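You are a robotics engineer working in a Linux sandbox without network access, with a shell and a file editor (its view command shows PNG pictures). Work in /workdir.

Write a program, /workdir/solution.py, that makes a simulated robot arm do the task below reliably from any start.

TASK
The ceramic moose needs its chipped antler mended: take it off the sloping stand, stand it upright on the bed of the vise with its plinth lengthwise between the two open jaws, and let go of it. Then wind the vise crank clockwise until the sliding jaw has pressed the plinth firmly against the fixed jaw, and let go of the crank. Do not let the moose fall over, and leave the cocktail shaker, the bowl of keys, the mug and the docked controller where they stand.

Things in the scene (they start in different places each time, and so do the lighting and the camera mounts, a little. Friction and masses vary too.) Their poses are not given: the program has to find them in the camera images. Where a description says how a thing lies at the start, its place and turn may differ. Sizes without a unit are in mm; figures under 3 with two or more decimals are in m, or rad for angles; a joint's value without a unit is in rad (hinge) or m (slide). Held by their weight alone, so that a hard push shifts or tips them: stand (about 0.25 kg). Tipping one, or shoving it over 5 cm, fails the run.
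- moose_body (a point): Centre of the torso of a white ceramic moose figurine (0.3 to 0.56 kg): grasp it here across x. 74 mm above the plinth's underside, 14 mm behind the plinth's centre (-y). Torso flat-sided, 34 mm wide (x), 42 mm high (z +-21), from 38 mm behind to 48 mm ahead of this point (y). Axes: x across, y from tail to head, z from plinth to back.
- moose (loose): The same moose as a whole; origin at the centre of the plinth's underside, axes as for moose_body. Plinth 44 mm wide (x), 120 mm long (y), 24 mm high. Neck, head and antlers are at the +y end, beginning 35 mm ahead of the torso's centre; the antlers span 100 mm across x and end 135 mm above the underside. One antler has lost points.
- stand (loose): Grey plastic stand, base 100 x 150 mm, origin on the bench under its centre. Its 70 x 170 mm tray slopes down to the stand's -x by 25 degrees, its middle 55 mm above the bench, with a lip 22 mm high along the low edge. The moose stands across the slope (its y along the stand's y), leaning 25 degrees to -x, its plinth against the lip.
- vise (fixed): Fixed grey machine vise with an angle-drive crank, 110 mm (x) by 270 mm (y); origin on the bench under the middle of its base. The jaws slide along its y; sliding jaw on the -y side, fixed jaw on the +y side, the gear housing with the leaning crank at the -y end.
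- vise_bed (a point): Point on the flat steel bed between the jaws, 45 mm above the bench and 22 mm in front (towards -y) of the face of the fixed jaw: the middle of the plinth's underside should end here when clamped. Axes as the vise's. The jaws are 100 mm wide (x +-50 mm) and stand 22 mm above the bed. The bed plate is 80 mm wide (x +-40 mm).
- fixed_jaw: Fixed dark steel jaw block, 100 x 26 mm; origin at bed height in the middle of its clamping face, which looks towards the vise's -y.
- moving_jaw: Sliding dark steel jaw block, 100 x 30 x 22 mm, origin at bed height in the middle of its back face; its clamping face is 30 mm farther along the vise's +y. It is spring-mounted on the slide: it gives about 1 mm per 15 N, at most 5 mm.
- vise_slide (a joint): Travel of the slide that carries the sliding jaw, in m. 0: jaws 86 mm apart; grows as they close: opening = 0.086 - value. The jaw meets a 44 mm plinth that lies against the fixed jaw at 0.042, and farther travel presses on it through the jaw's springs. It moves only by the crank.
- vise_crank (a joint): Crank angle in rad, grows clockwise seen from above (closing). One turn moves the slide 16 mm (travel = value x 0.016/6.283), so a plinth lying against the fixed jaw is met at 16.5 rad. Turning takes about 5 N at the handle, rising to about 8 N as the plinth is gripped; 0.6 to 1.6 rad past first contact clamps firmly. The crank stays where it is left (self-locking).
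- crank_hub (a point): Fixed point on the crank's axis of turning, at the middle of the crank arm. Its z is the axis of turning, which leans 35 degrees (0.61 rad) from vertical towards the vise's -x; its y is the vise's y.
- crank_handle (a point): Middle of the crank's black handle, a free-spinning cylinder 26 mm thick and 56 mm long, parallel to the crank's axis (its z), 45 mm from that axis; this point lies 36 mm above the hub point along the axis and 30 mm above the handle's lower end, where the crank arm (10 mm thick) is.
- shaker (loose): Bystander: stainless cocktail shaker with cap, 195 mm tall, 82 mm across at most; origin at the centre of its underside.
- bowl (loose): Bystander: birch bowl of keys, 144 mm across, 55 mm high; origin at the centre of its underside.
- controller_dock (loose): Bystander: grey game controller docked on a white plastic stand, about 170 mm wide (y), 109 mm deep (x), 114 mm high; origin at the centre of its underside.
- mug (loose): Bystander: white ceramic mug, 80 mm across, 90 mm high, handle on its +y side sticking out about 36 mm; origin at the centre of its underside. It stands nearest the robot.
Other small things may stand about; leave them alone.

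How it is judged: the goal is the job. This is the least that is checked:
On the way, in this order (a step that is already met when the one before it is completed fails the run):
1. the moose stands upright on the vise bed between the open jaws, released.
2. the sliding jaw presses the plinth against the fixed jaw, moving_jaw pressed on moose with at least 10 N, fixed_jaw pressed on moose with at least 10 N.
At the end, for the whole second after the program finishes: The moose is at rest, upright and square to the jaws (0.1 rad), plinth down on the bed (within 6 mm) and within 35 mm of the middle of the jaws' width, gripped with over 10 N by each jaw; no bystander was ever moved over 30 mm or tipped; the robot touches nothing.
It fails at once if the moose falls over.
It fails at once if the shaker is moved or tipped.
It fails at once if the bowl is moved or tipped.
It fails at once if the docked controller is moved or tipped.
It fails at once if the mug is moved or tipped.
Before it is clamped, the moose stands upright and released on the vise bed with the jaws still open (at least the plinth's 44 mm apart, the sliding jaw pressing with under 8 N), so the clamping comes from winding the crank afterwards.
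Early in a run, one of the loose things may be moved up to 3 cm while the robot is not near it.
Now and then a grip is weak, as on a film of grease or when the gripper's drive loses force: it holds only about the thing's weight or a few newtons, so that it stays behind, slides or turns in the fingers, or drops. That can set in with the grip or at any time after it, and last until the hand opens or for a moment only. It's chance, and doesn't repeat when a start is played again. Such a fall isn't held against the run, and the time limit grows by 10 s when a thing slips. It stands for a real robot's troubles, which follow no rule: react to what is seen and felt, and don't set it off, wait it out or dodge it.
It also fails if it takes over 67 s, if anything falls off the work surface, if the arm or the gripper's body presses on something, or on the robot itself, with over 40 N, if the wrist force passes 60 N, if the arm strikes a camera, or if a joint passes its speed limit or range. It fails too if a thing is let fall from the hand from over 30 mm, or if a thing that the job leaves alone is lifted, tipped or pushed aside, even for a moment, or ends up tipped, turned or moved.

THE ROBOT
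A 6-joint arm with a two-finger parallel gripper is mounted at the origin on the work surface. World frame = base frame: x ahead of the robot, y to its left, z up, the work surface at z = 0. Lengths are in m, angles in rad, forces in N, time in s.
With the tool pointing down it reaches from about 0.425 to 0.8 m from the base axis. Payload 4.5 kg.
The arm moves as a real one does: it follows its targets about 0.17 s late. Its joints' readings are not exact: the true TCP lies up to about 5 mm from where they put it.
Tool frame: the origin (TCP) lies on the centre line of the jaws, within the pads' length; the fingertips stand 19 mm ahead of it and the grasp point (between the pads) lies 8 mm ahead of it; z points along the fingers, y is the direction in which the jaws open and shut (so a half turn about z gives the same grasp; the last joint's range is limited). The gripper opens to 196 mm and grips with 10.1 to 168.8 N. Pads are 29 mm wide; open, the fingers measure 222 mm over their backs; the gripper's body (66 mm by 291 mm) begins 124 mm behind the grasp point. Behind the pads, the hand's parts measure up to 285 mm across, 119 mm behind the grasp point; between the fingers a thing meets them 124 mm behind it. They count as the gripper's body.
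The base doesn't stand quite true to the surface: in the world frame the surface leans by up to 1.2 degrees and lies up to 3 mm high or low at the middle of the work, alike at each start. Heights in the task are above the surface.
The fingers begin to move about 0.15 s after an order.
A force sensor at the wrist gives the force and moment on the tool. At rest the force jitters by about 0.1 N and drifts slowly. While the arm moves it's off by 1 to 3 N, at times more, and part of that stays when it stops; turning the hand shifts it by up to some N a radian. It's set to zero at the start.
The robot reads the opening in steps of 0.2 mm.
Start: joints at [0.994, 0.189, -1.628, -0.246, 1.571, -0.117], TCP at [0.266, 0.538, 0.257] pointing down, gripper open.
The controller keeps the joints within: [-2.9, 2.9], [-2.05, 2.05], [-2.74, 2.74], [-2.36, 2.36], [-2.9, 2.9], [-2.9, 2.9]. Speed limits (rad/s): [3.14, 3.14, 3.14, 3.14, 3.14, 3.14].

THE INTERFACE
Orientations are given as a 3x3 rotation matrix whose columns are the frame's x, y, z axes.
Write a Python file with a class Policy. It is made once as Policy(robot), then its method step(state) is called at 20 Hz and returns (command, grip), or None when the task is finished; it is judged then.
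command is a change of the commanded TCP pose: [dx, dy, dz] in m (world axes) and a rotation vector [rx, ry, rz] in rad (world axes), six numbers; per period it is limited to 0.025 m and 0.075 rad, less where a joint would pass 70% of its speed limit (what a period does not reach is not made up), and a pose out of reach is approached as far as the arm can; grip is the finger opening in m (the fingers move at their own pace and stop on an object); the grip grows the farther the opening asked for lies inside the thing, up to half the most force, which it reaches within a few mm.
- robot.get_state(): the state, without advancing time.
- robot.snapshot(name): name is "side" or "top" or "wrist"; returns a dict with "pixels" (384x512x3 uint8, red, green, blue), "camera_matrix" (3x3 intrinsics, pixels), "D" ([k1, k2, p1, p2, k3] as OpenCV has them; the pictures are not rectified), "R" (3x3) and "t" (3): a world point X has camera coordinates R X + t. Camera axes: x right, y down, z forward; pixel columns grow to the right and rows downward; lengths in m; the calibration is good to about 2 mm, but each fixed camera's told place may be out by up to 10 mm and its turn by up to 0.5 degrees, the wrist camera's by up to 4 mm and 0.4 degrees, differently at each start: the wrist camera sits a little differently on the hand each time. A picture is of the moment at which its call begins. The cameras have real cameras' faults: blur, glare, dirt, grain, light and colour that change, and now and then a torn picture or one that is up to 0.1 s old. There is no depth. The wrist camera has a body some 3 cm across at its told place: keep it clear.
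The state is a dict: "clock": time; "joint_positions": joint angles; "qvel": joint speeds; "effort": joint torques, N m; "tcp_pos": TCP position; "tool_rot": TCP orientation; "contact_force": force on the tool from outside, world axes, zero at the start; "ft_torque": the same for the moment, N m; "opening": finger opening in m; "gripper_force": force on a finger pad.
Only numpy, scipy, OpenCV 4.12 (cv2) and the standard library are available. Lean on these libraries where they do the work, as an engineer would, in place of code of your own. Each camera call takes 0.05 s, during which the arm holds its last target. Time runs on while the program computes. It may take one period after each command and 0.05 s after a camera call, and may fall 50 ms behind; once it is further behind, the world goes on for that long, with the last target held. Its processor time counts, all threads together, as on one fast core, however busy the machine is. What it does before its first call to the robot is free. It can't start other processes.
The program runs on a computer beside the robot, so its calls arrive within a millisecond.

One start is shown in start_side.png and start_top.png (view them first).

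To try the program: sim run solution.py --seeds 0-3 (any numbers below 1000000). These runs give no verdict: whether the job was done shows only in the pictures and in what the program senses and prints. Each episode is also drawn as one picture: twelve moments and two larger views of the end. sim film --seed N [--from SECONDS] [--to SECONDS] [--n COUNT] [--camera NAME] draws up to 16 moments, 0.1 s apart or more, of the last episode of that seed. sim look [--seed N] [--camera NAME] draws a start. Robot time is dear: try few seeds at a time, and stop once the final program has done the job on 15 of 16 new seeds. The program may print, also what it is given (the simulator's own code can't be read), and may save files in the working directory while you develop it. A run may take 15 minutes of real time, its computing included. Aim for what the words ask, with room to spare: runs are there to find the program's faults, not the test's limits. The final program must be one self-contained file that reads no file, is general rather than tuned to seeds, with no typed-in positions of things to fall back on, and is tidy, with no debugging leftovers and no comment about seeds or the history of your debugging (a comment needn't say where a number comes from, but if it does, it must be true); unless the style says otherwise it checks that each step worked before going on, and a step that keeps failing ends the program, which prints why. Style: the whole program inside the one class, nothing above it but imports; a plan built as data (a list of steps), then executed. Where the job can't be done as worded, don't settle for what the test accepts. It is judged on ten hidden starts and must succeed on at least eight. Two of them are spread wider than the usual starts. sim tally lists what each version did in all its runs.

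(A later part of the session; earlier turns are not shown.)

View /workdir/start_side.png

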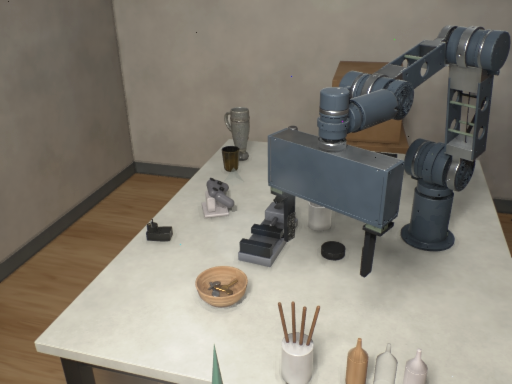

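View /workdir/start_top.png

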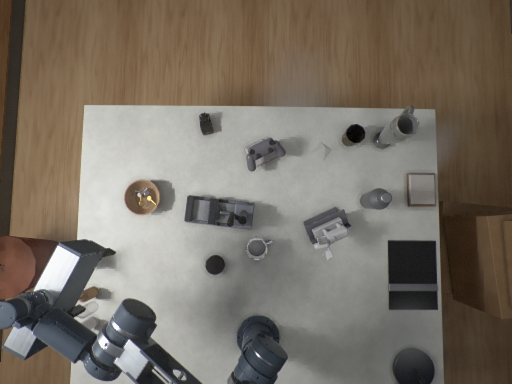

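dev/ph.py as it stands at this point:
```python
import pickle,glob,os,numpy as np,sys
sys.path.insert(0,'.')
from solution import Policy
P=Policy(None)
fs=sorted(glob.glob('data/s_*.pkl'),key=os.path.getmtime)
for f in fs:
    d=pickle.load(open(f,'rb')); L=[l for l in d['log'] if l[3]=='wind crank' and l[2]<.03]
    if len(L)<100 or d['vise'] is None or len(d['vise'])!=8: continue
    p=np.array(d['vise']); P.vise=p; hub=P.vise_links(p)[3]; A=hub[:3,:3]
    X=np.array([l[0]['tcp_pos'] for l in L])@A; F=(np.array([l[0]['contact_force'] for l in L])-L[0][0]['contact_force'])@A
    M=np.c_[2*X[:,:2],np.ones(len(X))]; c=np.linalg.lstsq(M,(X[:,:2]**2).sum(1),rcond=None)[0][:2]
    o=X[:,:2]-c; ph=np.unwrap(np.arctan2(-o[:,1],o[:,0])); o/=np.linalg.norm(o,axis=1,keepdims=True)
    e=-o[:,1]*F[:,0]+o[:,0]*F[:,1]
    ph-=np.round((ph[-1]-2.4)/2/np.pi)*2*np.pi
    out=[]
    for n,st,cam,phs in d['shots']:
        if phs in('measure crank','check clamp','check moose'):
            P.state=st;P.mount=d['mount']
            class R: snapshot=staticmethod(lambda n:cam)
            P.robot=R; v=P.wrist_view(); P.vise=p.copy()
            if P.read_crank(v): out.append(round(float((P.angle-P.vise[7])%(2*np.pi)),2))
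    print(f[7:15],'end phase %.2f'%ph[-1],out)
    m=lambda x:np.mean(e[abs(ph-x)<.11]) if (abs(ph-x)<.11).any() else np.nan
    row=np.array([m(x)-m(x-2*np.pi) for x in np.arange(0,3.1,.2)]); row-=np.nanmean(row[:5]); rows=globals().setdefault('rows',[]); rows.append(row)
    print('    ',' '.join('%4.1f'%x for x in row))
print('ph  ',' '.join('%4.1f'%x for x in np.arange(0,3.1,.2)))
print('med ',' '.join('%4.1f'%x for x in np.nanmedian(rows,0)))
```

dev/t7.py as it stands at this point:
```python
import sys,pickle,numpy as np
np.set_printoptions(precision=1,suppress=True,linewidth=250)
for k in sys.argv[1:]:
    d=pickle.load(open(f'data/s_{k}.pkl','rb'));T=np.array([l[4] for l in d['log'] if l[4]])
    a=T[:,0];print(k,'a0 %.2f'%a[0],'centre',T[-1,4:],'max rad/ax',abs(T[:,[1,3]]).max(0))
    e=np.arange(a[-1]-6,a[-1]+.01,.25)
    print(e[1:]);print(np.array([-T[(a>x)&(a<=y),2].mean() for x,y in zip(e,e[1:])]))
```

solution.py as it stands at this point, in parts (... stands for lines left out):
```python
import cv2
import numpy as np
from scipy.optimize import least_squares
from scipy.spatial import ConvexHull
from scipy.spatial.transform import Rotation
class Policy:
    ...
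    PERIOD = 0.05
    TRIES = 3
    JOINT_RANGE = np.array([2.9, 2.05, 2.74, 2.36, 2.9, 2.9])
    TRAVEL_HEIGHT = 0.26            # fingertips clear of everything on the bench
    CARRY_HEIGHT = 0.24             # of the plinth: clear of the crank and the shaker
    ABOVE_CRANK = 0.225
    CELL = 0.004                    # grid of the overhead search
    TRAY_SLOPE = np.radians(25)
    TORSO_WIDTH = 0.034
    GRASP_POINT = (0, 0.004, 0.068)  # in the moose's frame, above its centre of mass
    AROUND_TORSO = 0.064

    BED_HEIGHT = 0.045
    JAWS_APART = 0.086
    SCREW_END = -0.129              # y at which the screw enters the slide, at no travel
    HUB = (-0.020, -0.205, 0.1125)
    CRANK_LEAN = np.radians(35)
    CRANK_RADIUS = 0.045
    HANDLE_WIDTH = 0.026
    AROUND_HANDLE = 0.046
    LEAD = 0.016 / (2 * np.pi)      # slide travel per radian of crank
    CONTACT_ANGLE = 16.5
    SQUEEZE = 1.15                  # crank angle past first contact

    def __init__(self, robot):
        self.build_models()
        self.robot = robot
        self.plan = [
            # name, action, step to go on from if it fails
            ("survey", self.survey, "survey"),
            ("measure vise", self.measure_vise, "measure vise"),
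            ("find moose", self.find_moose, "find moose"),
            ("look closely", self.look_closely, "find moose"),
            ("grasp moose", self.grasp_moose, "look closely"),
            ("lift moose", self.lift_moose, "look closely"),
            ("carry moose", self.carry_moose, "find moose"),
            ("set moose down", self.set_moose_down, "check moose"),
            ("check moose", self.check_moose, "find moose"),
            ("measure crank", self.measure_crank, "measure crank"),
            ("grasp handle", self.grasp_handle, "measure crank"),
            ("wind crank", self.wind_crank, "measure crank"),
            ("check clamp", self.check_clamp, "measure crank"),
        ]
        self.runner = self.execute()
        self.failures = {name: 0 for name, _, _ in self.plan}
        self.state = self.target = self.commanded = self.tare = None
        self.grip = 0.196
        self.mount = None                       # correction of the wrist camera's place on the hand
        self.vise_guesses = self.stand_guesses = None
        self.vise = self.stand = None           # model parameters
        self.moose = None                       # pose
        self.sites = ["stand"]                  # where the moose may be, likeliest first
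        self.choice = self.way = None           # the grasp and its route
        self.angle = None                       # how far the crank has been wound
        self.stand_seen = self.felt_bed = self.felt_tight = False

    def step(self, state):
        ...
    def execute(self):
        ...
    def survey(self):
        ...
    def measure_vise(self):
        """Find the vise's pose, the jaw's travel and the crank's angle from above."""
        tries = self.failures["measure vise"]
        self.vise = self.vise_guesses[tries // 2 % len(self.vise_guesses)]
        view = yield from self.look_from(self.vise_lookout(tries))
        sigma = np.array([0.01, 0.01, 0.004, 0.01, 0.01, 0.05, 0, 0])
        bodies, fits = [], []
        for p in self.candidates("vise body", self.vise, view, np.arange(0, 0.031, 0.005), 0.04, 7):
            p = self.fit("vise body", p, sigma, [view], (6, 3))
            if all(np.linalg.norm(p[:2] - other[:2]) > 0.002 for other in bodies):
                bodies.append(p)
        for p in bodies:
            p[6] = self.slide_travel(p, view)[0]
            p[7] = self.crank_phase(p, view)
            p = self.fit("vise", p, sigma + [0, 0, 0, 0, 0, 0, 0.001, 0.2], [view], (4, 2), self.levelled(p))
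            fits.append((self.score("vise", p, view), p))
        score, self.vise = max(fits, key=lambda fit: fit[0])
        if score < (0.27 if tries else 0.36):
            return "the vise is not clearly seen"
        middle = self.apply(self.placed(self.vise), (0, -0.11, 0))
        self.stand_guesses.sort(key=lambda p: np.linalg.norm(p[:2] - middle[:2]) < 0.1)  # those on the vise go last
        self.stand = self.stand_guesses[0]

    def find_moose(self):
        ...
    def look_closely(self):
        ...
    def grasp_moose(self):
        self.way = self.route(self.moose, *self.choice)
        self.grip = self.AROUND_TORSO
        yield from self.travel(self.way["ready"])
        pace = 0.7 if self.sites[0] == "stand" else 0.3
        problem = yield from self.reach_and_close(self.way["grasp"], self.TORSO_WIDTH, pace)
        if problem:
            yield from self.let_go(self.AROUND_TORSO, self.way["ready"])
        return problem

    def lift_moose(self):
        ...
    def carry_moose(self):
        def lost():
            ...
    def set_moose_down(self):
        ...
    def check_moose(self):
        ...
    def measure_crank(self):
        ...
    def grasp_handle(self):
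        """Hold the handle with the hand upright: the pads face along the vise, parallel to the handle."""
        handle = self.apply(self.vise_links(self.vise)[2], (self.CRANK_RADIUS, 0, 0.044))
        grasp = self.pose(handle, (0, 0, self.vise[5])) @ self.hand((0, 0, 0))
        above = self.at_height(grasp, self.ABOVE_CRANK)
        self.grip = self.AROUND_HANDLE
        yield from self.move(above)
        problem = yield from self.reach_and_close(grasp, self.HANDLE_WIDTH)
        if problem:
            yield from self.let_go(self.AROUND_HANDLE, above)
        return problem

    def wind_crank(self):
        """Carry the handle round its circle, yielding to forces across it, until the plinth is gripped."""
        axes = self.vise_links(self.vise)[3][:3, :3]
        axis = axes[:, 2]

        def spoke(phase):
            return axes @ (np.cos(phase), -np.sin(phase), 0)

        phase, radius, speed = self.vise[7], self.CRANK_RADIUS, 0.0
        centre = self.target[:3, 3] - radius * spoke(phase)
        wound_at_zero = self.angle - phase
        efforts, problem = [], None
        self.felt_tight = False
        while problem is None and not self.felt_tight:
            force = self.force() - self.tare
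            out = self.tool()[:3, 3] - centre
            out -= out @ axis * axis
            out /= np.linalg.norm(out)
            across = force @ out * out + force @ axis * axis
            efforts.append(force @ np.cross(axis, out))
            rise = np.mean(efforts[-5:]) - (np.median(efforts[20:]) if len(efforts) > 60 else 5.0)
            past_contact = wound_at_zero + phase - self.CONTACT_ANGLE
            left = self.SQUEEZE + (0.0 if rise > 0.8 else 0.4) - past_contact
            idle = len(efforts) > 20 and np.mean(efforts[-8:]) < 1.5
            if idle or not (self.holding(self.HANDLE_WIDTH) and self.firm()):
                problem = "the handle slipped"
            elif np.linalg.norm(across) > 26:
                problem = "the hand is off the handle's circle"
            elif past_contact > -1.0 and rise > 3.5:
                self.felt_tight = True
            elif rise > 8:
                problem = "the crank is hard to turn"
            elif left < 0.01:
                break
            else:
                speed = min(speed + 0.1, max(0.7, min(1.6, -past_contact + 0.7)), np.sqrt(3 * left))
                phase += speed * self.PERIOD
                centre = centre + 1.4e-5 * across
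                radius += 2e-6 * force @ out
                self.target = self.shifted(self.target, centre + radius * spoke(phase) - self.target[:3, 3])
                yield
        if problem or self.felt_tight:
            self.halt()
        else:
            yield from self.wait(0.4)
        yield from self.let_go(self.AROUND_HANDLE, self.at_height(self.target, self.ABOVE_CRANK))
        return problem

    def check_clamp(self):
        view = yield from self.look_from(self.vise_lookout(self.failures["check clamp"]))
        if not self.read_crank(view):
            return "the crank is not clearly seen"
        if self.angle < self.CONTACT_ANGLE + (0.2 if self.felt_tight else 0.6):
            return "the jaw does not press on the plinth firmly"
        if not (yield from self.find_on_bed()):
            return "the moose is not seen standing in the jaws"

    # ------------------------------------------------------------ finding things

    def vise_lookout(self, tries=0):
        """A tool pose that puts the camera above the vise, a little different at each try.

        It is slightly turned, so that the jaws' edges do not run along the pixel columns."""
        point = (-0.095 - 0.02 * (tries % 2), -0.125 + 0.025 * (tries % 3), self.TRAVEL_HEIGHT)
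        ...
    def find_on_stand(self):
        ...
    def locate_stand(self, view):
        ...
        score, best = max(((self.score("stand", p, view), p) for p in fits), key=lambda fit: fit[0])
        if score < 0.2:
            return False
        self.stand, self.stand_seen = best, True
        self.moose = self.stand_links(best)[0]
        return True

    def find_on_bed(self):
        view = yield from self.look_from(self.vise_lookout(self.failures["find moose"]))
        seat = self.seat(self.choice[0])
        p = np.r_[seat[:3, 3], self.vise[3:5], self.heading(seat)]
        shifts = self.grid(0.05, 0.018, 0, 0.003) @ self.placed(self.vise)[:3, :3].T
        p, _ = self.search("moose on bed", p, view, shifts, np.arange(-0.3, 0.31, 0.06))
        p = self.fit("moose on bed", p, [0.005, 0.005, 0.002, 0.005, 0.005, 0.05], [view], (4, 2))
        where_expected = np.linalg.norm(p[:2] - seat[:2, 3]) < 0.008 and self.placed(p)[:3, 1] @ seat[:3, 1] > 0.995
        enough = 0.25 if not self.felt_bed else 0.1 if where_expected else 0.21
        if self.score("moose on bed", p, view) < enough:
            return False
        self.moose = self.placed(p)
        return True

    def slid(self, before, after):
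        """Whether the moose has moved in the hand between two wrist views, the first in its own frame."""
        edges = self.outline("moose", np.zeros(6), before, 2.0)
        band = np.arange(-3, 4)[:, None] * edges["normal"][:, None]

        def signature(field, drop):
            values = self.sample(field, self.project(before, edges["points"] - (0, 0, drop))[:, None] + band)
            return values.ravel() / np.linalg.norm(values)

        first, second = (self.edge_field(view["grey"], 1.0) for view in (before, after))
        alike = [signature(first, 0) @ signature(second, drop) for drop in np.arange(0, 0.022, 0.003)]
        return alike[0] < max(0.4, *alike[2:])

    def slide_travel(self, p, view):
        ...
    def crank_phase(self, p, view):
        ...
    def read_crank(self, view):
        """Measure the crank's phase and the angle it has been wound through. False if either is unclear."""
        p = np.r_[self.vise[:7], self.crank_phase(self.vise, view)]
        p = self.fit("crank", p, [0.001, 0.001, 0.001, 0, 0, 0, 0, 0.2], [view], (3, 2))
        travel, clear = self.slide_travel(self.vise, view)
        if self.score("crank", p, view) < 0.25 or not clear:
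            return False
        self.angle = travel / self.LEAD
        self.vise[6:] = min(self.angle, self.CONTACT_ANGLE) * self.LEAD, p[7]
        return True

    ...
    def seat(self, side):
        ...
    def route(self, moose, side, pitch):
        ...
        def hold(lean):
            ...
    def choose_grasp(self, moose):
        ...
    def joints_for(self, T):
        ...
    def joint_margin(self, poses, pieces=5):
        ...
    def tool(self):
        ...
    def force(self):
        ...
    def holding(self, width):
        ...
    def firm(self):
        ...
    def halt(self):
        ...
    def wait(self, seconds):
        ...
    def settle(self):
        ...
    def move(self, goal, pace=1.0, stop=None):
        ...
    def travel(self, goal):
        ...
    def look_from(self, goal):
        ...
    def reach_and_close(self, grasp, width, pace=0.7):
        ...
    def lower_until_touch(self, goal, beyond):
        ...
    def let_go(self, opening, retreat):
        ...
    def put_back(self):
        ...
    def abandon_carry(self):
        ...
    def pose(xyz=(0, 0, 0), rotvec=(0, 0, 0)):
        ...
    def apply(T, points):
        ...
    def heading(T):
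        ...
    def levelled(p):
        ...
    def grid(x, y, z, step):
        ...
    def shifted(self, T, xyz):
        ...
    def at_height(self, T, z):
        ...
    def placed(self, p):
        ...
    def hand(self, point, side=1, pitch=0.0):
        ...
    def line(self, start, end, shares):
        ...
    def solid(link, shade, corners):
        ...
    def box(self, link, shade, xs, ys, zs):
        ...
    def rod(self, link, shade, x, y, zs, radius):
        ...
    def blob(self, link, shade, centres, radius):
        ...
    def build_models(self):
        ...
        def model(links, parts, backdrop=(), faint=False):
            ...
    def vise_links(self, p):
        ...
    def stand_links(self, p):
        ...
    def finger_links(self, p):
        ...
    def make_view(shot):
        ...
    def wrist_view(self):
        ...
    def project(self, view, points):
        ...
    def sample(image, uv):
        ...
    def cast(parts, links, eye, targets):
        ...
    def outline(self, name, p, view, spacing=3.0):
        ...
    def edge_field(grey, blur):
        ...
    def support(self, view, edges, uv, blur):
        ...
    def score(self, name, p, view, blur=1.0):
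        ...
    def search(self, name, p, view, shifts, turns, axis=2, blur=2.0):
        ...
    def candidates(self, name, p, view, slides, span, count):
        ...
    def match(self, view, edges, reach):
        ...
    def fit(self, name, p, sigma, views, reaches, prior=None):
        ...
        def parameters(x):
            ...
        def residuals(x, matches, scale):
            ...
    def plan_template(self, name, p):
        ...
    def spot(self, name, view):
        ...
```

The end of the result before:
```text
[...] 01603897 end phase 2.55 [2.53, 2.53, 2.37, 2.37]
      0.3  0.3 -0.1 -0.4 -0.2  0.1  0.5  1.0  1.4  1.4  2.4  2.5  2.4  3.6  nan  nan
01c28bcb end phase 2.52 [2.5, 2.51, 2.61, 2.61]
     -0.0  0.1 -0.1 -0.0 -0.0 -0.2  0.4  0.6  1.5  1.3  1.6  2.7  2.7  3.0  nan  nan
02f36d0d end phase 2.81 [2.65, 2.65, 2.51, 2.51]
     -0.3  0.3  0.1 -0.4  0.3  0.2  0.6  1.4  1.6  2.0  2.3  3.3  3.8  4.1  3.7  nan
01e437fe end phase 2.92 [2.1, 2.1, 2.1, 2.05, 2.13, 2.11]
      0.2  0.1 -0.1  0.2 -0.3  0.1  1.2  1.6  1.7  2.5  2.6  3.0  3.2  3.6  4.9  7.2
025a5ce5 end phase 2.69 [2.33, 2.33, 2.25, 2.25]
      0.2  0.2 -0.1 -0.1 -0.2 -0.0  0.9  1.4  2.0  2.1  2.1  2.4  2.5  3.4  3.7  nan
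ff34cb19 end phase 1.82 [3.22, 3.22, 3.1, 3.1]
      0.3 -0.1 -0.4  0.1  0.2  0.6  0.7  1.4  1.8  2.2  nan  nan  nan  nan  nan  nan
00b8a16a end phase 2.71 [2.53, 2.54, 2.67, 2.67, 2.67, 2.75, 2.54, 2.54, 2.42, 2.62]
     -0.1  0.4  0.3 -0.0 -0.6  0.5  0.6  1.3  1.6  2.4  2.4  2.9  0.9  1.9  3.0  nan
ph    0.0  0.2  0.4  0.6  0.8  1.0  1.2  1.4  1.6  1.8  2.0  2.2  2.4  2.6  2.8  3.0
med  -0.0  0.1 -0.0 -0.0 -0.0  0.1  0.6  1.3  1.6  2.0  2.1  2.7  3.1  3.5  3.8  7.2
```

```bash
cd /workdir && cp solution.py dev/v200.py && python3 - <<'E'
exec(open('dev/ed.py').read())
rep('SCREW_END = -0.129 ','SCREW_END = -0.130 ')
rep('''    SQUEEZE = 1.15                  # crank angle past first contact
''','''    CONTACT_PHASE = 0.9             # of the crank arm at that angle, clockwise from the hub's x
    SQUEEZE = 1.2                   # crank angle past first contact
''')
rep('''            ("check clamp", self.check_clamp, "measure crank"),
''','''            ("check clamp", self.check_clamp, "measure crank"),
            ("check jaws", self.check_jaws, "check jaws"),
''')
rep('self.stand_seen = self.felt_bed = self.felt_tight = False','self.stand_seen = self.felt_bed = False')
rep('''        self.felt_tight = False
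        while problem is None and not self.felt_tight:
''','''        while problem is None:
''')
rep('left = self.SQUEEZE + (0.0 if rise > 0.8 else 0.4) - past_contact','left = self.SQUEEZE - past_contact')
rep('''            elif past_contact > -1.0 and rise > 3.5:
                self.felt_tight = True
''','')
rep('if problem or self.felt_tight:','if problem:')
between('        if self.angle < self.CONTACT_ANGLE + (0.2','    # ------------------------------------------------------------ finding things','''        if self.angle < self.CONTACT_ANGLE + 0.6:
            return "the jaw does not press on the plinth firmly"

    def check_jaws(self):
        if not (yield from self.find_on_bed("check jaws")):
            return "the moose is not seen standing in the jaws"

''')
between('    def find_on_bed(self):','    def slid(self','''    def find_on_bed(self, step="find moose"):
        """Look for the moose on the bed. Less is asked of the picture where it was felt to be set down."""
        view = yield from self.look_from(self.vise_lookout(self.failures[step]))
        seat = self.seat(self.choice[0])
        expected = np.r_[seat[:3, 3], self.vise[3:5], self.heading(seat)]
        fits = []
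        for span, swing in ((0.05, 5), (0.009, 1)):
            shifts = self.grid(span, 0.36 * span, 0, 0.003) @ self.placed(self.vise)[:3, :3].T
            p, _ = self.search("moose on bed", expected, view, shifts, 0.06 * np.arange(-swing, swing + 1))
            p = self.fit("moose on bed", p, [0.005, 0.005, 0.002, 0.005, 0.005, 0.05], [view], (4, 2))
            fits.append((self.score("moose on bed", p, view), p))
        score, p = max(fits, key=lambda fit: fit[0])
        where_expected = np.linalg.norm(p[:2] - expected[:2]) < 0.015 and np.cos(p[5] - expected[5]) > 0.995
        if score < (0.25 if not self.felt_bed else 0.1 if where_expected else 0.21):
            return False
        self.moose = self.placed(p)
        return True

''')
rep('''        """Measure the crank's phase and the angle it has been wound through. False if either is unclear."""
''','''        """Measure the angle the crank has been wound through: roughly by the screw, finely by its phase."""
''')
rep('''        self.angle = travel / self.LEAD
''','''        rough = travel / self.LEAD
        error = (p[7] - self.CONTACT_PHASE + self.CONTACT_ANGLE - rough + np.pi) % (2 * np.pi) - np.pi
        self.angle = rough + np.clip(error, -0.9, 0.9)
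''')
save()
E
cat > dev/bed.py <<'E'
import pickle,glob,os,numpy as np,sys
sys.path.insert(0,'.')
from solution import Policy
class Q(Policy):
    def look_from(s,g):
        yield
        return s.v
    def score(s,n,p,v,*a):
        r=super().score(n,p,v,*a)
        if n=='moose on bed': s.out.append('%.2f(%.0f)'%(r,1000*np.linalg.norm(p[:2]-s.seat(s.choice[0])[:2,3])))
        return r
P=Q(None)
for f in sorted(glob.glob('data/s_*.pkl'),key=os.path.getmtime):
    d=pickle.load(open(f,'rb'))
    if d['vise'] is None or len(d['vise'])!=8: continue
    pl=[l for l in d['log'] if l[3]=='set moose down']
    side=int(np.sign(pl[-1][1][:3,0]@P.placed(d['vise'])[:3,0])) if pl else 1
    res=[];last=None
    for n,st,cam,phs in d['shots']:
        if phs in('measure vise','check clamp','check moose') and st['clock']!=last:
            last=st['clock'];P.state=st;P.mount=d['mount']
            class R: snapshot=staticmethod(lambda n:cam)
            P.robot=R; P.v=P.wrist_view(); P.vise=np.array(d['vise']); c=P.read_crank(P.v); P.choice=(1,0); P.felt_bed=True; P.out=[]
            g=P.find_on_bed()
            try:
                while 1: next(g)
            except StopIteration as e: res.append(f"{phs[-5:]} {'Y' if e.value else 'n'} {' '.join(P.out)} a={P.angle if c else np.nan:.1f}")
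    print(f[7:15],side,' | '.join(res))
E
python3 dev/bed.py
```

```text
0117ea1c 1  vise n 0.03(41) 0.03(11) a=7.3 | moose Y 0.34(3) 0.34(3) a=7.3 | clamp Y 0.33(1) 0.33(1) a=17.9
016d4775 1  vise Y 0.12(12) 0.14(4) a=8.7 | moose Y 0.19(37) 0.19(9) a=8.7 | clamp n 0.18(38) 0.16(9) a=17.9
ff807e6d 1  vise n 0.14(18) 0.04(6) a=5.3 | moose Y 0.33(1) 0.33(1) a=5.3 | clamp Y 0.31(1) 0.31(1) a=17.6
00b75acd 1  vise n 0.09(21) 0.04(10) a=4.8 | moose Y 0.32(3) 0.32(3) a=4.8 | clamp Y 0.29(1) 0.29(1) a=17.6
01024ee4 1  vise n 0.07(49) 0.07(7) a=0.2 | moose Y 0.31(2) 0.31(2) a=0.2 | clamp Y 0.31(1) 0.31(1) a=18.3
00a88e18 1  vise n 0.14(19) 0.08(9) a=5.0 | moose Y 0.32(3) 0.32(3) a=5.0 | clamp Y 0.32(1) 0.32(1) a=17.5
00318b9c 1  vise n 0.06(52) 0.06(8) a=3.8 | moose n 0.17(33) 0.16(10) a=3.8 | clamp Y 0.13(34) 0.14(3) a=18.4
021cd5a2 1  vise n 0.09(28) 0.05(9) a=1.3 | moose Y 0.30(2) 0.30(2) a=1.3 | clamp Y 0.29(1) 0.29(1) a=18.4
ffd6b439 1  vise n 0.03(46) 0.06(9) a=1.5 | moose Y 0.34(3) 0.34(3) a=1.5 | clamp Y 0.31(1) 0.31(1) a=17.8
01603897 1  vise n 0.12(17) 0.07(7) a=1.1 | moose Y 0.33(5) 0.33(5) a=1.1 | clamp Y 0.32(5) 0.32(5) a=18.1
01c28bcb 1  vise n 0.08(54) 0.08(9) a=8.2 | moose Y 0.34(6) 0.34(6) a=8.2 | clamp Y 0.31(5) 0.31(5) a=18.1
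02f36d0d 1  vise n 0.05(51) 0.04(10) a=3.9 | moose Y 0.31(2) 0.31(2) a=3.9 | clamp Y 0.32(1) 0.32(1) a=18.4
01e437fe 1  vise Y 0.13(13) 0.13(8) a=8.8 | moose Y 0.38(25) 0.22(10) a=8.8 | moose Y 0.31(3) 0.31(3) a=8.8 | clamp Y 0.28(2) 0.28(2) a=18.4
025a5ce5 1  vise Y 0.13(14) 0.11(9) a=6.2 | moose Y 0.30(3) 0.30(3) a=6.2 | clamp Y 0.30(1) 0.30(1) a=18.3
0170a6f0 1  vise n 0.04(44) 0.05(7) a=5.9
0081e6e4 1  vise n 0.08(39) 0.08(8) a=7.3
ff34cb19 1  vise n 0.09(24) 0.05(11) a=3.1 | moose Y 0.35(3) 0.35(3) a=3.2 | clamp Y 0.33(1) 0.33(1) a=17.4
00b8a16a 1  vise n 0.04(43) 0.05(3) a=6.2 | moose Y 0.19(7) 0.19(7) a=6.2 | clamp Y 0.06(51) 0.16(7) a=18.0 | clamp Y 0.21(0) 0.21(0) a=18.2 | clamp Y 0.06(52) 0.18(0) a=18.2 | clamp Y 0.19(7) 0.19(7) a=18.3 | clamp Y 0.16(6) 0.16(6) a=18.3
```

```bash
cd /workdir && python3 - <<'E'
exec(open('dev/ed.py').read())
rep('''        for span, swing in ((0.05, 5), (0.009, 1)):
            shifts = self.grid(span, 0.36 * span, 0, 0.003)''','''        for along, across, swing in ((0.05, 0.018, 5), (0.009, 0.003, 1)):      # anywhere, and at the seat
            shifts = self.grid(along, across, 0, 0.003)''')
save()
E
sed 's/P.choice=(1,0)/P.choice=(-1,0)/' dev/bed.py > dev/bed2.py; python3 dev/bed2.py | grep '016d4775\|00318b9c'; awk 'length>120' solution.py; sed -n 222,282p solution.py; sim run solution.py --seeds 214,300-302
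```

```text
016d4775 1  vise n 0.17(17) 0.09(7) a=8.7 | moose Y 0.38(4) 0.38(4) a=8.7 | clamp Y 0.35(1) 0.35(1) a=17.9
00318b9c 1  vise n 0.10(32) 0.05(10) a=3.8 | moose Y 0.36(4) 0.36(4) a=3.8 | clamp Y 0.33(1) 0.33(1) a=18.4
        return problem

    def wind_crank(self):
        """Carry the handle round its circle, yielding to forces across it, until the plinth is gripped."""
        axes = self.vise_links(self.vise)[3][:3, :3]
        axis = axes[:, 2]

        def spoke(phase):
            return axes @ (np.cos(phase), -np.sin(phase), 0)

        phase, radius, speed = self.vise[7], self.CRANK_RADIUS, 0.0
        centre = self.target[:3, 3] - radius * spoke(phase)
        wound_at_zero = self.angle - phase
        efforts, problem = [], None
        while problem is None:
            force = self.force() - self.tare
            out = self.tool()[:3, 3] - centre
            out -= out @ axis * axis
            out /= np.linalg.norm(out)
            across = force @ out * out + force @ axis * axis
            efforts.append(force @ np.cross(axis, out))
            rise = np.mean(efforts[-5:]) - (np.median(efforts[20:]) if len(efforts) > 60 else 5.0)
            past_contact = wound_at_zero + phase - self.CONTACT_ANGLE
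            left = self.SQUEEZE - past_contact
            idle = len(efforts) > 20 and np.mean(efforts[-8:]) < 1.5
            if idle or not (self.holding(self.HANDLE_WIDTH) and self.firm()):
                problem = "the handle slipped"
            elif np.linalg.norm(across) > 26:
                problem = "the hand is off the handle's circle"
            elif rise > 8:
                problem = "the crank is hard to turn"
            elif left < 0.01:
                break
            else:
                speed = min(speed + 0.1, max(0.7, min(1.6, -past_contact + 0.7)), np.sqrt(3 * left))
                phase += speed * self.PERIOD
                centre = centre + 1.4e-5 * across
                radius += 2e-6 * force @ out
                self.target = self.shifted(self.target, centre + radius * spoke(phase) - self.target[:3, 3])
                yield
        if problem:
            self.halt()
        else:
            yield from self.wait(0.4)
        yield from self.let_go(self.AROUND_HANDLE, self.at_height(self.target, self.ABOVE_CRANK))
        return problem

    def check_clamp(self):
        view = yield from self.look_from(self.vise_lookout(self.failures["check clamp"]))
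        if not self.read_crank(view):
            return "the crank is not clearly seen"
        if self.angle < self.CONTACT_ANGLE + 0.6:
            return "the jaw does not press on the plinth firmly"

    def check_jaws(self):
        if not (yield from self.find_on_bed("check jaws")):
            return "the moose is not seen standing in the jaws"

    # ------------------------------------------------------------ finding things

    def vise_lookout(self, tries=0):
seed 214: ran (37.96 s, 1.36 s of it while the program computed)
  peaks (forces smoothed over 0.04 s; joint_speed as a share of its limit): {'wrist_N': 11.14, 'joint_speed': 0.48}
  printed:
    The moose is clamped.
seed 300: ran (38.6 s, 1.55 s of it while the program computed)
  peaks (forces smoothed over 0.04 s; joint_speed as a share of its limit): {'wrist_N': 13.61, 'joint_speed': 0.59}
  printed:
    The moose is clamped.
seed 301: ran (38.98 s, 1.38 s of it while the program computed)
  peaks (forces smoothed over 0.04 s; joint_speed as a share of its limit): {'wrist_N': 12.31, 'joint_speed': 0.47}
  printed:
    The moose is clamped.
seed 302: ran (43.16 s, 1.41 s of it while the program computed)
  peaks (forces smoothed over 0.04 s; joint_speed as a share of its limit): {'wrist_N': 10.66, 'joint_speed': 0.49}
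  printed:
    The moose is clamped.
seed 214 drawn, picture: /workdir/pics/film_70_214.png
seed 300 drawn, picture: /workdir/pics/film_70_300.png
seed 301 drawn, picture: /workdir/pics/film_70_301.png
seed 302 drawn, picture: /workdir/pics/film_70_302.png
4 run
```

```bash
cd /workdir && sim run solution.py --seeds 303-309 | grep -v drawn; sim run solution.py --seeds 310-315 | grep -v drawn; python3 - <<'E'
import cv2,glob,numpy as np,os
ims=[];tops=[]
for s in range(300,316):
    f=max(glob.glob(f'pics/film_*_{s}.png'),key=os.path.getmtime); I=cv2.imread(f)
    im=I[675:975,0:600].copy(); cv2.putText(im,str(s),(5,290),0,.8,(0,0,255),2); ims.append(cv2.resize(im,(480,240)))
    t=np.hstack([I[60:225,10:260],I[510:675,910:1160]]); cv2.putText(t,str(s),(5,20),0,.6,(0,0,255),2); tops.append(t)
cv2.imwrite('m.png',np.vstack([np.hstack(ims[i:i+4]) for i in range(0,16,4)]))
cv2.imwrite('m2.png',cv2.resize(np.vstack([np.hstack(tops[i:i+2]) for i in range(0,16,2)]),None,fx=1.5,fy=1.5))
E
```

View /workdir/m.png

View /workdir/m2.png

```text
seed 303: ran (42.43 s, 1.43 s of it while the program computed)
  peaks (forces smoothed over 0.04 s; joint_speed as a share of its limit): {'wrist_N': 11.67, 'joint_speed': 0.49}
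  printed:
    The moose is clamped.
seed 304: ran (43.56 s, 1.51 s of it while the program computed)
  peaks (forces smoothed over 0.04 s; joint_speed as a share of its limit): {'wrist_N': 11.87, 'joint_speed': 0.56}
  printed:
    The moose is clamped.
seed 305: ran (43.45 s, 1.45 s of it while the program computed)
  peaks (forces smoothed over 0.04 s; joint_speed as a share of its limit): {'wrist_N': 11.99, 'joint_speed': 0.51}
  printed:
    The moose is clamped.
seed 306: ran (40.39 s, 1.34 s of it while the program computed)
  peaks (forces smoothed over 0.04 s; joint_speed as a share of its limit): {'wrist_N': 11.11, 'joint_speed': 0.5}
  printed:
    The moose is clamped.
seed 307: ran (40.81 s, 1.31 s of it while the program computed)
  peaks (forces smoothed over 0.04 s; joint_speed as a share of its limit): {'wrist_N': 13.88, 'joint_speed': 0.36}
  printed:
    The moose is clamped.
seed 308: ran (42.88 s, 1.28 s of it while the program computed)
  peaks (forces smoothed over 0.04 s; joint_speed as a share of its limit): {'wrist_N': 12.34, 'joint_speed': 0.47}
  printed:
    The moose is clamped.
seed 309: ran (39.19 s, 1.19 s of it while the program computed)
  peaks (forces smoothed over 0.04 s; joint_speed as a share of its limit): {'wrist_N': 13.62, 'joint_speed': 0.57}
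  printed:
    The moose is clamped.
7 run
seed 310: ran (40.62 s, 1.32 s of it while the program computed)
  peaks (forces smoothed over 0.04 s; joint_speed as a share of its limit): {'wrist_N': 11.85, 'joint_speed': 0.53}
  printed:
    The moose is clamped.
seed 311: ran (44.13 s, 1.52 s of it while the program computed)
  peaks (forces smoothed over 0.04 s; joint_speed as a share of its limit): {'wrist_N': 16.01, 'joint_speed': 0.46}
  printed:
    The moose is clamped.
seed 312: ran (42.06 s, 1.36 s of it while the program computed)
  peaks (forces smoothed over 0.04 s; joint_speed as a share of its limit): {'wrist_N': 12.36, 'joint_speed': 0.58}
  printed:
    The moose is clamped.
seed 313: ran (37.8 s, 1.35 s of it while the program computed)
  peaks (forces smoothed over 0.04 s; joint_speed as a share of its limit): {'wrist_N': 12.67, 'joint_speed': 0.59}
  printed:
    The moose is clamped.
seed 314: ran (37.33 s, 1.38 s of it while the program computed)
  peaks (forces smoothed over 0.04 s; joint_speed as a share of its limit): {'wrist_N': 12.9, 'joint_speed': 0.51}
  printed:
    The moose is clamped.
seed 315: ran (41.28 s, 1.43 s of it while the program computed)
  peaks (forces smoothed over 0.04 s; joint_speed as a share of its limit): {'wrist_N': 13.5, 'joint_speed': 0.57}
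  printed:
    The moose is clamped.
6 run
```

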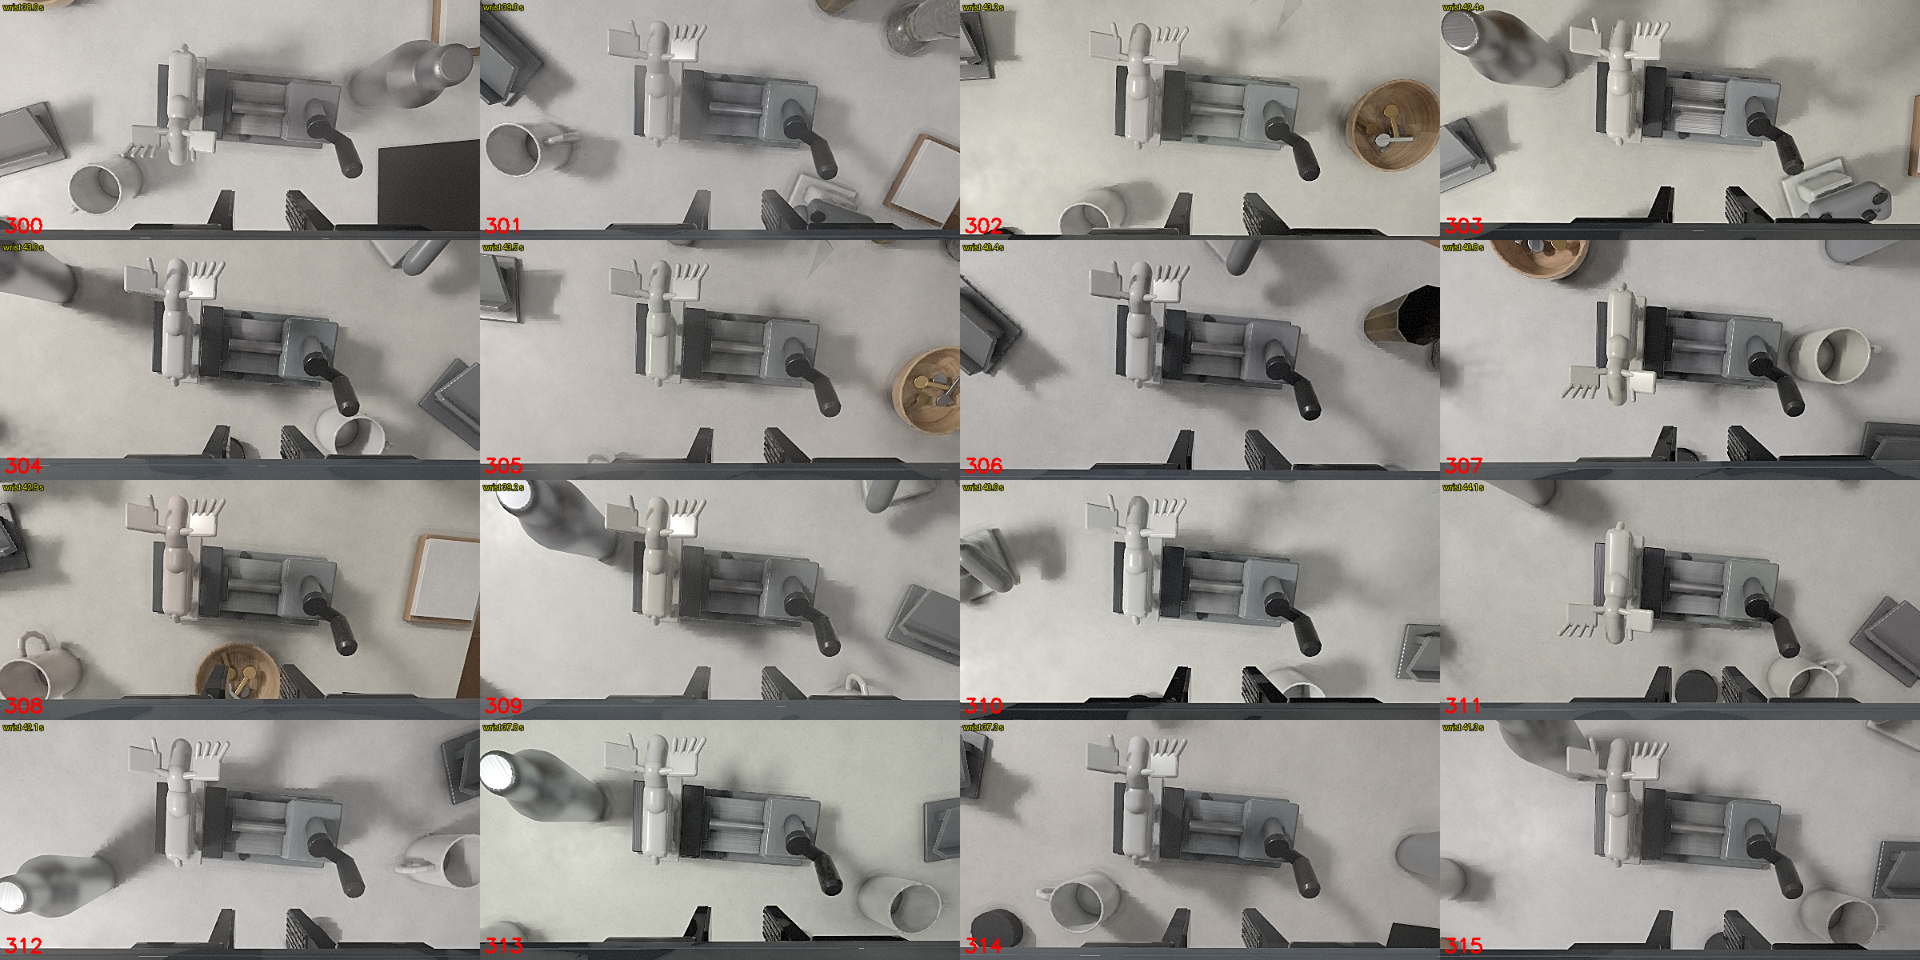

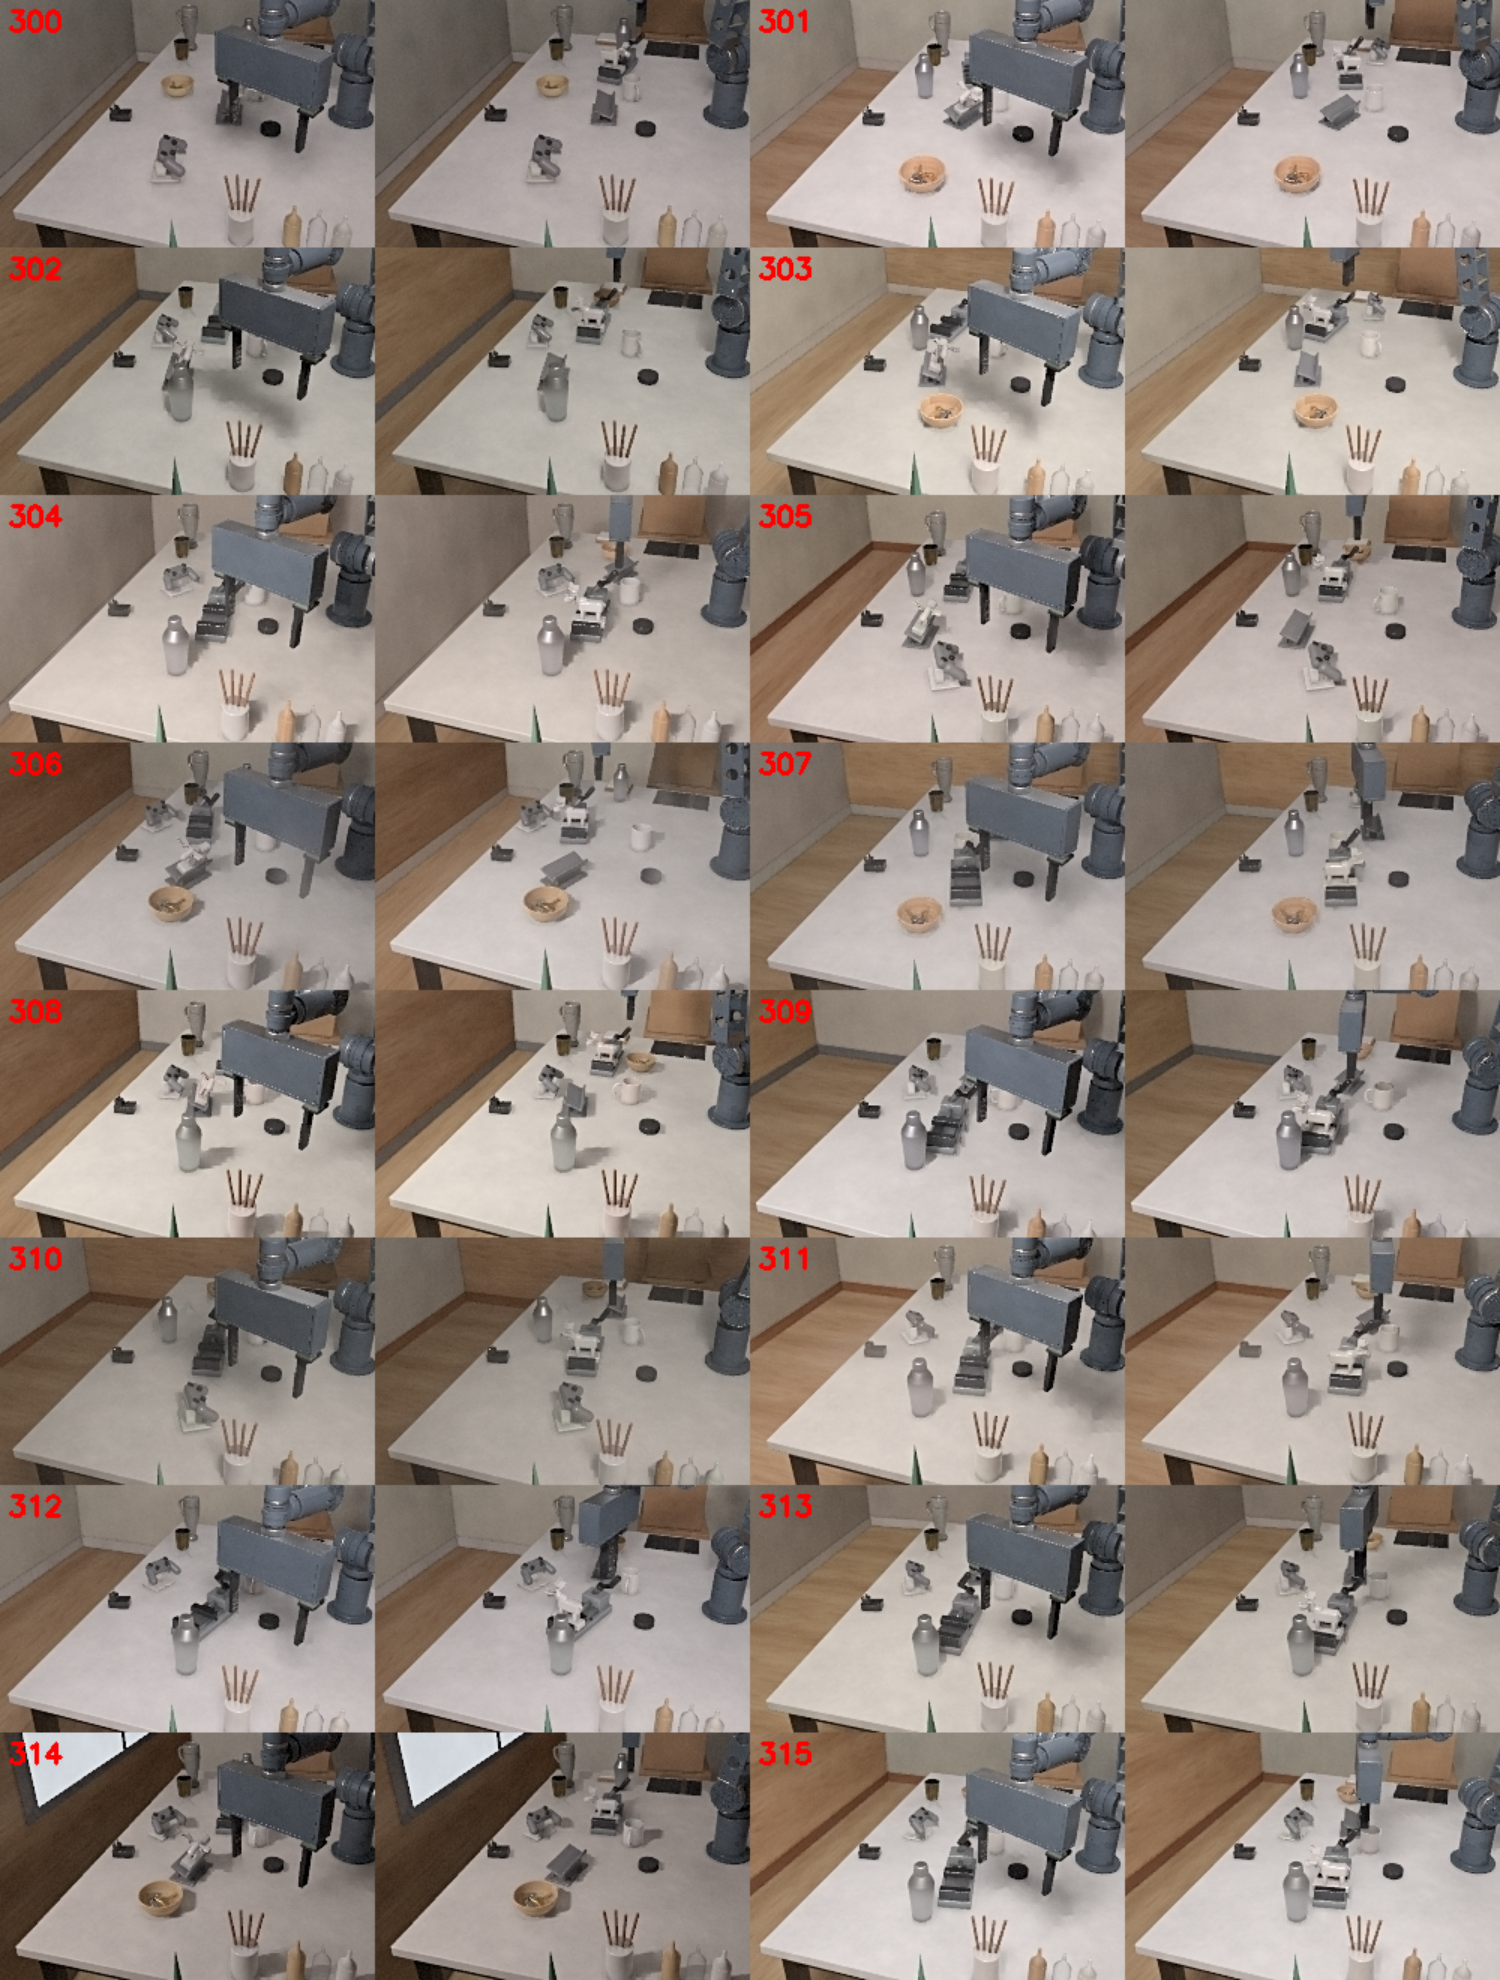

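```bash
cd /workdir && grep -n -i 'seed\|debug\|open(\|pickle\|note(\|trace\|felt_tight\|print(' solution.py; awk 'length>120' solution.py; head -8 solution.py; wc -l solution.py; sim tally | tail -25
```

```text
100:                print(f"Giving up at '{name}': {problem}.")
102:            print(f"'{name}': {problem}; going on from '{fallback}'.")
104:        print("The moose is clamped.")
import cv2
import numpy as np
from scipy.optimize import least_squares
from scipy.spatial import ConvexHull
from scipy.spatial.transform import Rotation


class Policy:
932 solution.py
versions 1-6: 24 runs
version 7, dev/run.py: 6 runs, on seeds 4,44-45,100-102; peak wrist force 15 N, highest fall 1 mm, largest shift of a thing to be left alone 2 mm
version 8, dev/run.py: 10 runs, on seeds 110-119; peak wrist force 18 N, highest fall 0 mm, largest shift of a thing to be left alone 4 mm
version 9, dev/run.py: 1 runs, on seeds 116; peak wrist force 15 N, highest fall 0 mm, largest shift of a thing to be left alone 2 mm
version 10, dev/run.py: 1 runs, on seeds 119; peak wrist force 12 N, highest fall 0 mm, largest shift of a thing to be left alone 4 mm
version 11, dev/run.py: 1 runs, on seeds 116; peak wrist force 14 N, highest fall 0 mm, largest shift of a thing to be left alone 1 mm
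version 12, dev/run.py: 1 runs, on seeds 119; peak wrist force 13 N, highest fall 0 mm, largest shift of a thing to be left alone 2 mm
version 13, dev/run.py: 1 runs, on seeds 112; peak wrist force 6 N, highest fall 132 mm, largest shift of a thing to be left alone 1 mm
version 14, dev/run.py: 2 runs, on seeds 110,112; peak wrist force 68 N, highest fall 138 mm, largest shift of a thing to be left alone 6 mm
version 15, dev/run.py: 1 runs, on seeds 112; peak wrist force 28 N, highest fall 133 mm, largest shift of a thing to be left alone 4 mm
version 16, solution.py: 16 runs, on seeds 200-215; peak wrist force 18 N, highest fall 0 mm, largest shift of a thing to be left alone 4 mm
version 17, dev/run.py: 2 runs, on seeds 202,214; peak wrist force 14 N, highest fall 0 mm, largest shift of a thing to be left alone 3 mm
version 18, solution.py as it stands: 17 runs, on seeds 214,300-315; peak wrist force 16 N, highest fall 0 mm, largest shift of a thing to be left alone 4 mm
```

```bash
cd /workdir && cat > dev/still.py <<'E'
class Policy:
    def __init__(s,r): pass
    def step(s,st): return None if st['clock']>40 else ([0]*6,0.196)
E
sim run dev/still.py --seeds 119; sim tally | tail -2; sim tally --help | head
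```

```text
seed 119: ran (41.35 s)
  peaks (forces smoothed over 0.04 s; joint_speed as a share of its limit): {'wrist_N': 0.04, 'joint_speed': 0.0}
seed 119 drawn, picture: /workdir/pics/film_84_119.png
1 run
version 18, solution.py as it stands: 17 runs, on seeds 214,300-315; peak wrist force 16 N, highest fall 0 mm, largest shift of a thing to be left alone 4 mm
version 19, dev/still.py: 1 runs, on seeds 119; peak wrist force 0 N, highest fall 0 mm, largest shift of a thing to be left alone 0 mm
usage: sim tally [-h] [program]

positional arguments:
  program

options:
  -h, --help  show this help message and exit
```

```bash
cd /workdir && cat > dev/mv.py <<'E'
import pickle,glob,os,numpy as np,sys,cv2
sys.path.insert(0,'.')
from solution import Policy
P=Policy(None); ims=[]
for k in ['ff34cb19','00b8a16a','01e437fe','025a5ce5','02f36d0d','01c28bcb','01603897','ffd6b439','021cd5a2']:
    d=pickle.load(open(f'data/s_{k}.pkl','rb')); vs=[]
    a=[s for s in d['shots'] if s[3]=='measure vise'][-1]; b=[s for s in d['shots'] if s[3]=='check clamp'][0]
    for n,st,cam,ph in (a,b):
        P.state=st;P.mount=d['mount']
        class R: snapshot=staticmethod(lambda n:cam)
        P.robot=R; vs.append(P.wrist_view())
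    H=[(v['K']@v['T'][:3])@np.array([[1,0,0],[0,1,0],[0,0,.03],[0,0,1]]) for v in vs]
    g=cv2.warpPerspective(vs[1]['grey'],H[0]@np.linalg.inv(H[1]),(512,384)); f=vs[0]['grey']; g*=np.median(f[:240])/np.median(g[:240])
    im=np.dstack([f,f,g])[:240].clip(0,255).astype(np.uint8).copy(); cv2.putText(im,k,(5,20),0,.6,(0,255,0),2); ims.append(im)
cv2.imwrite('m.png',cv2.resize(np.vstack([np.hstack(ims[i:i+3]) for i in (0,3,6)]),None,fx=1.3,fy=1.3))
E
python3 dev/mv.py
```

View /workdir/m.png

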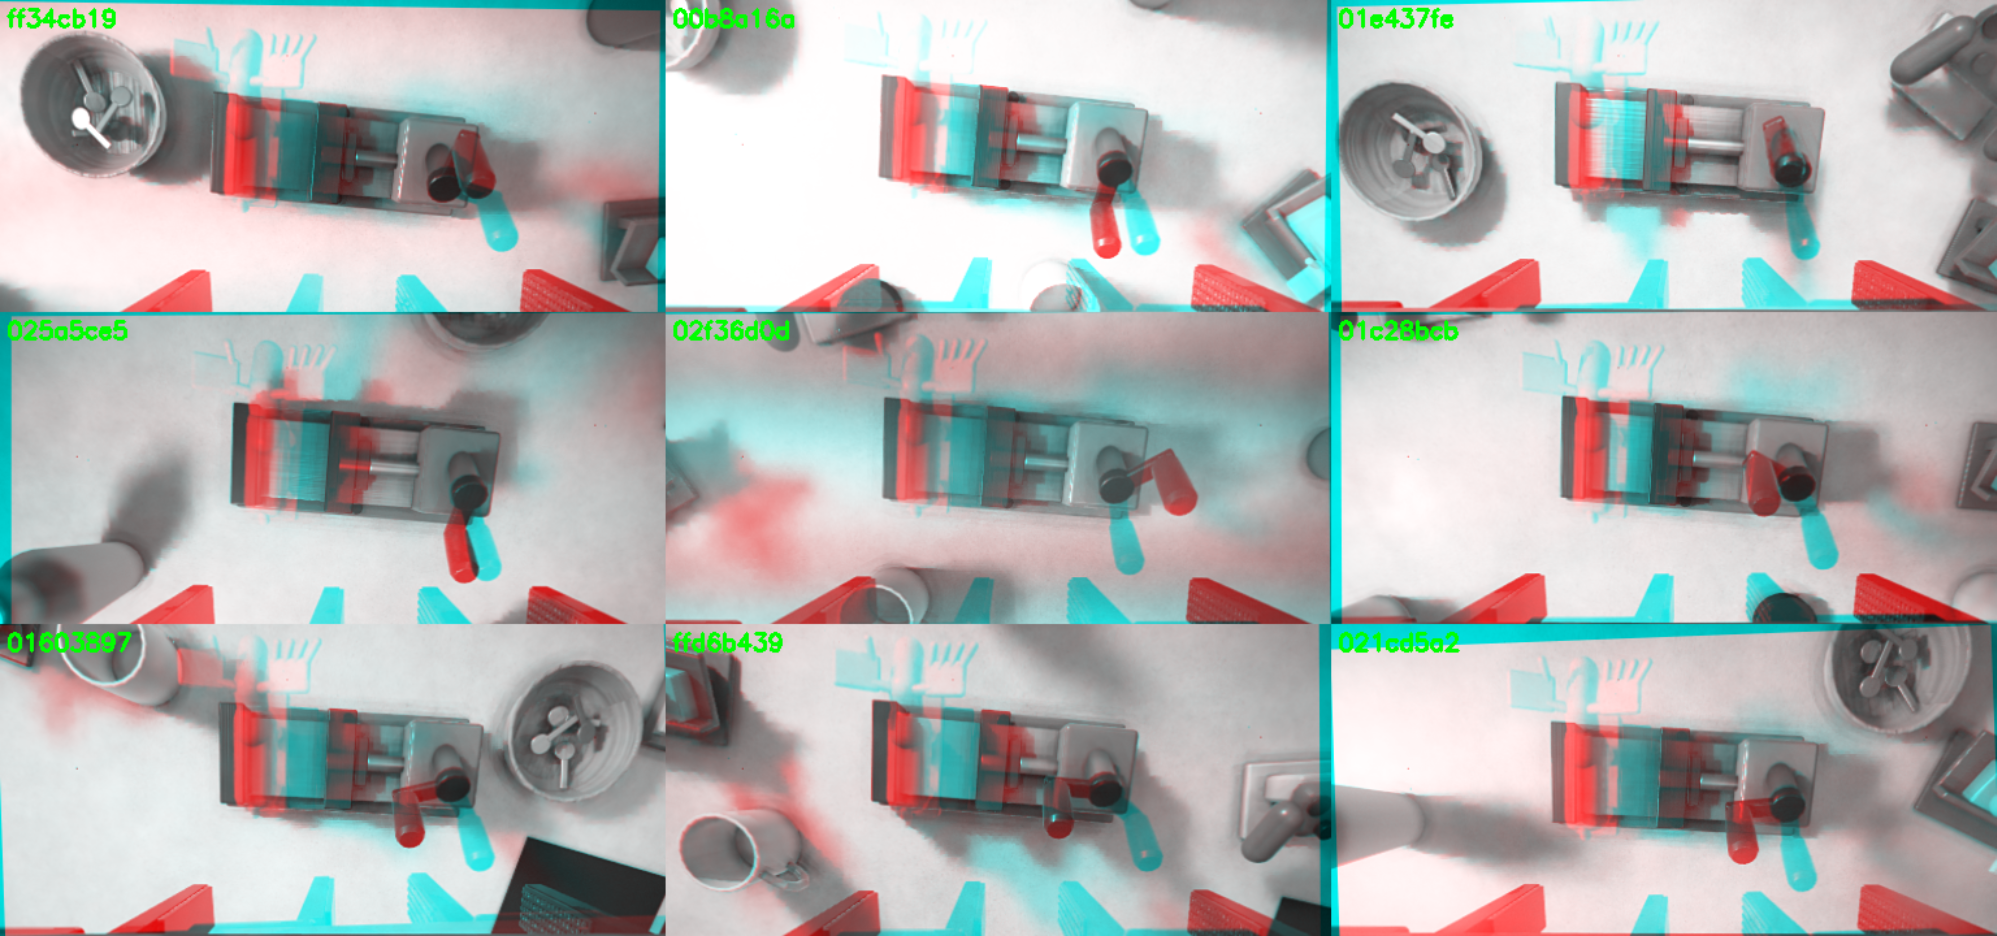

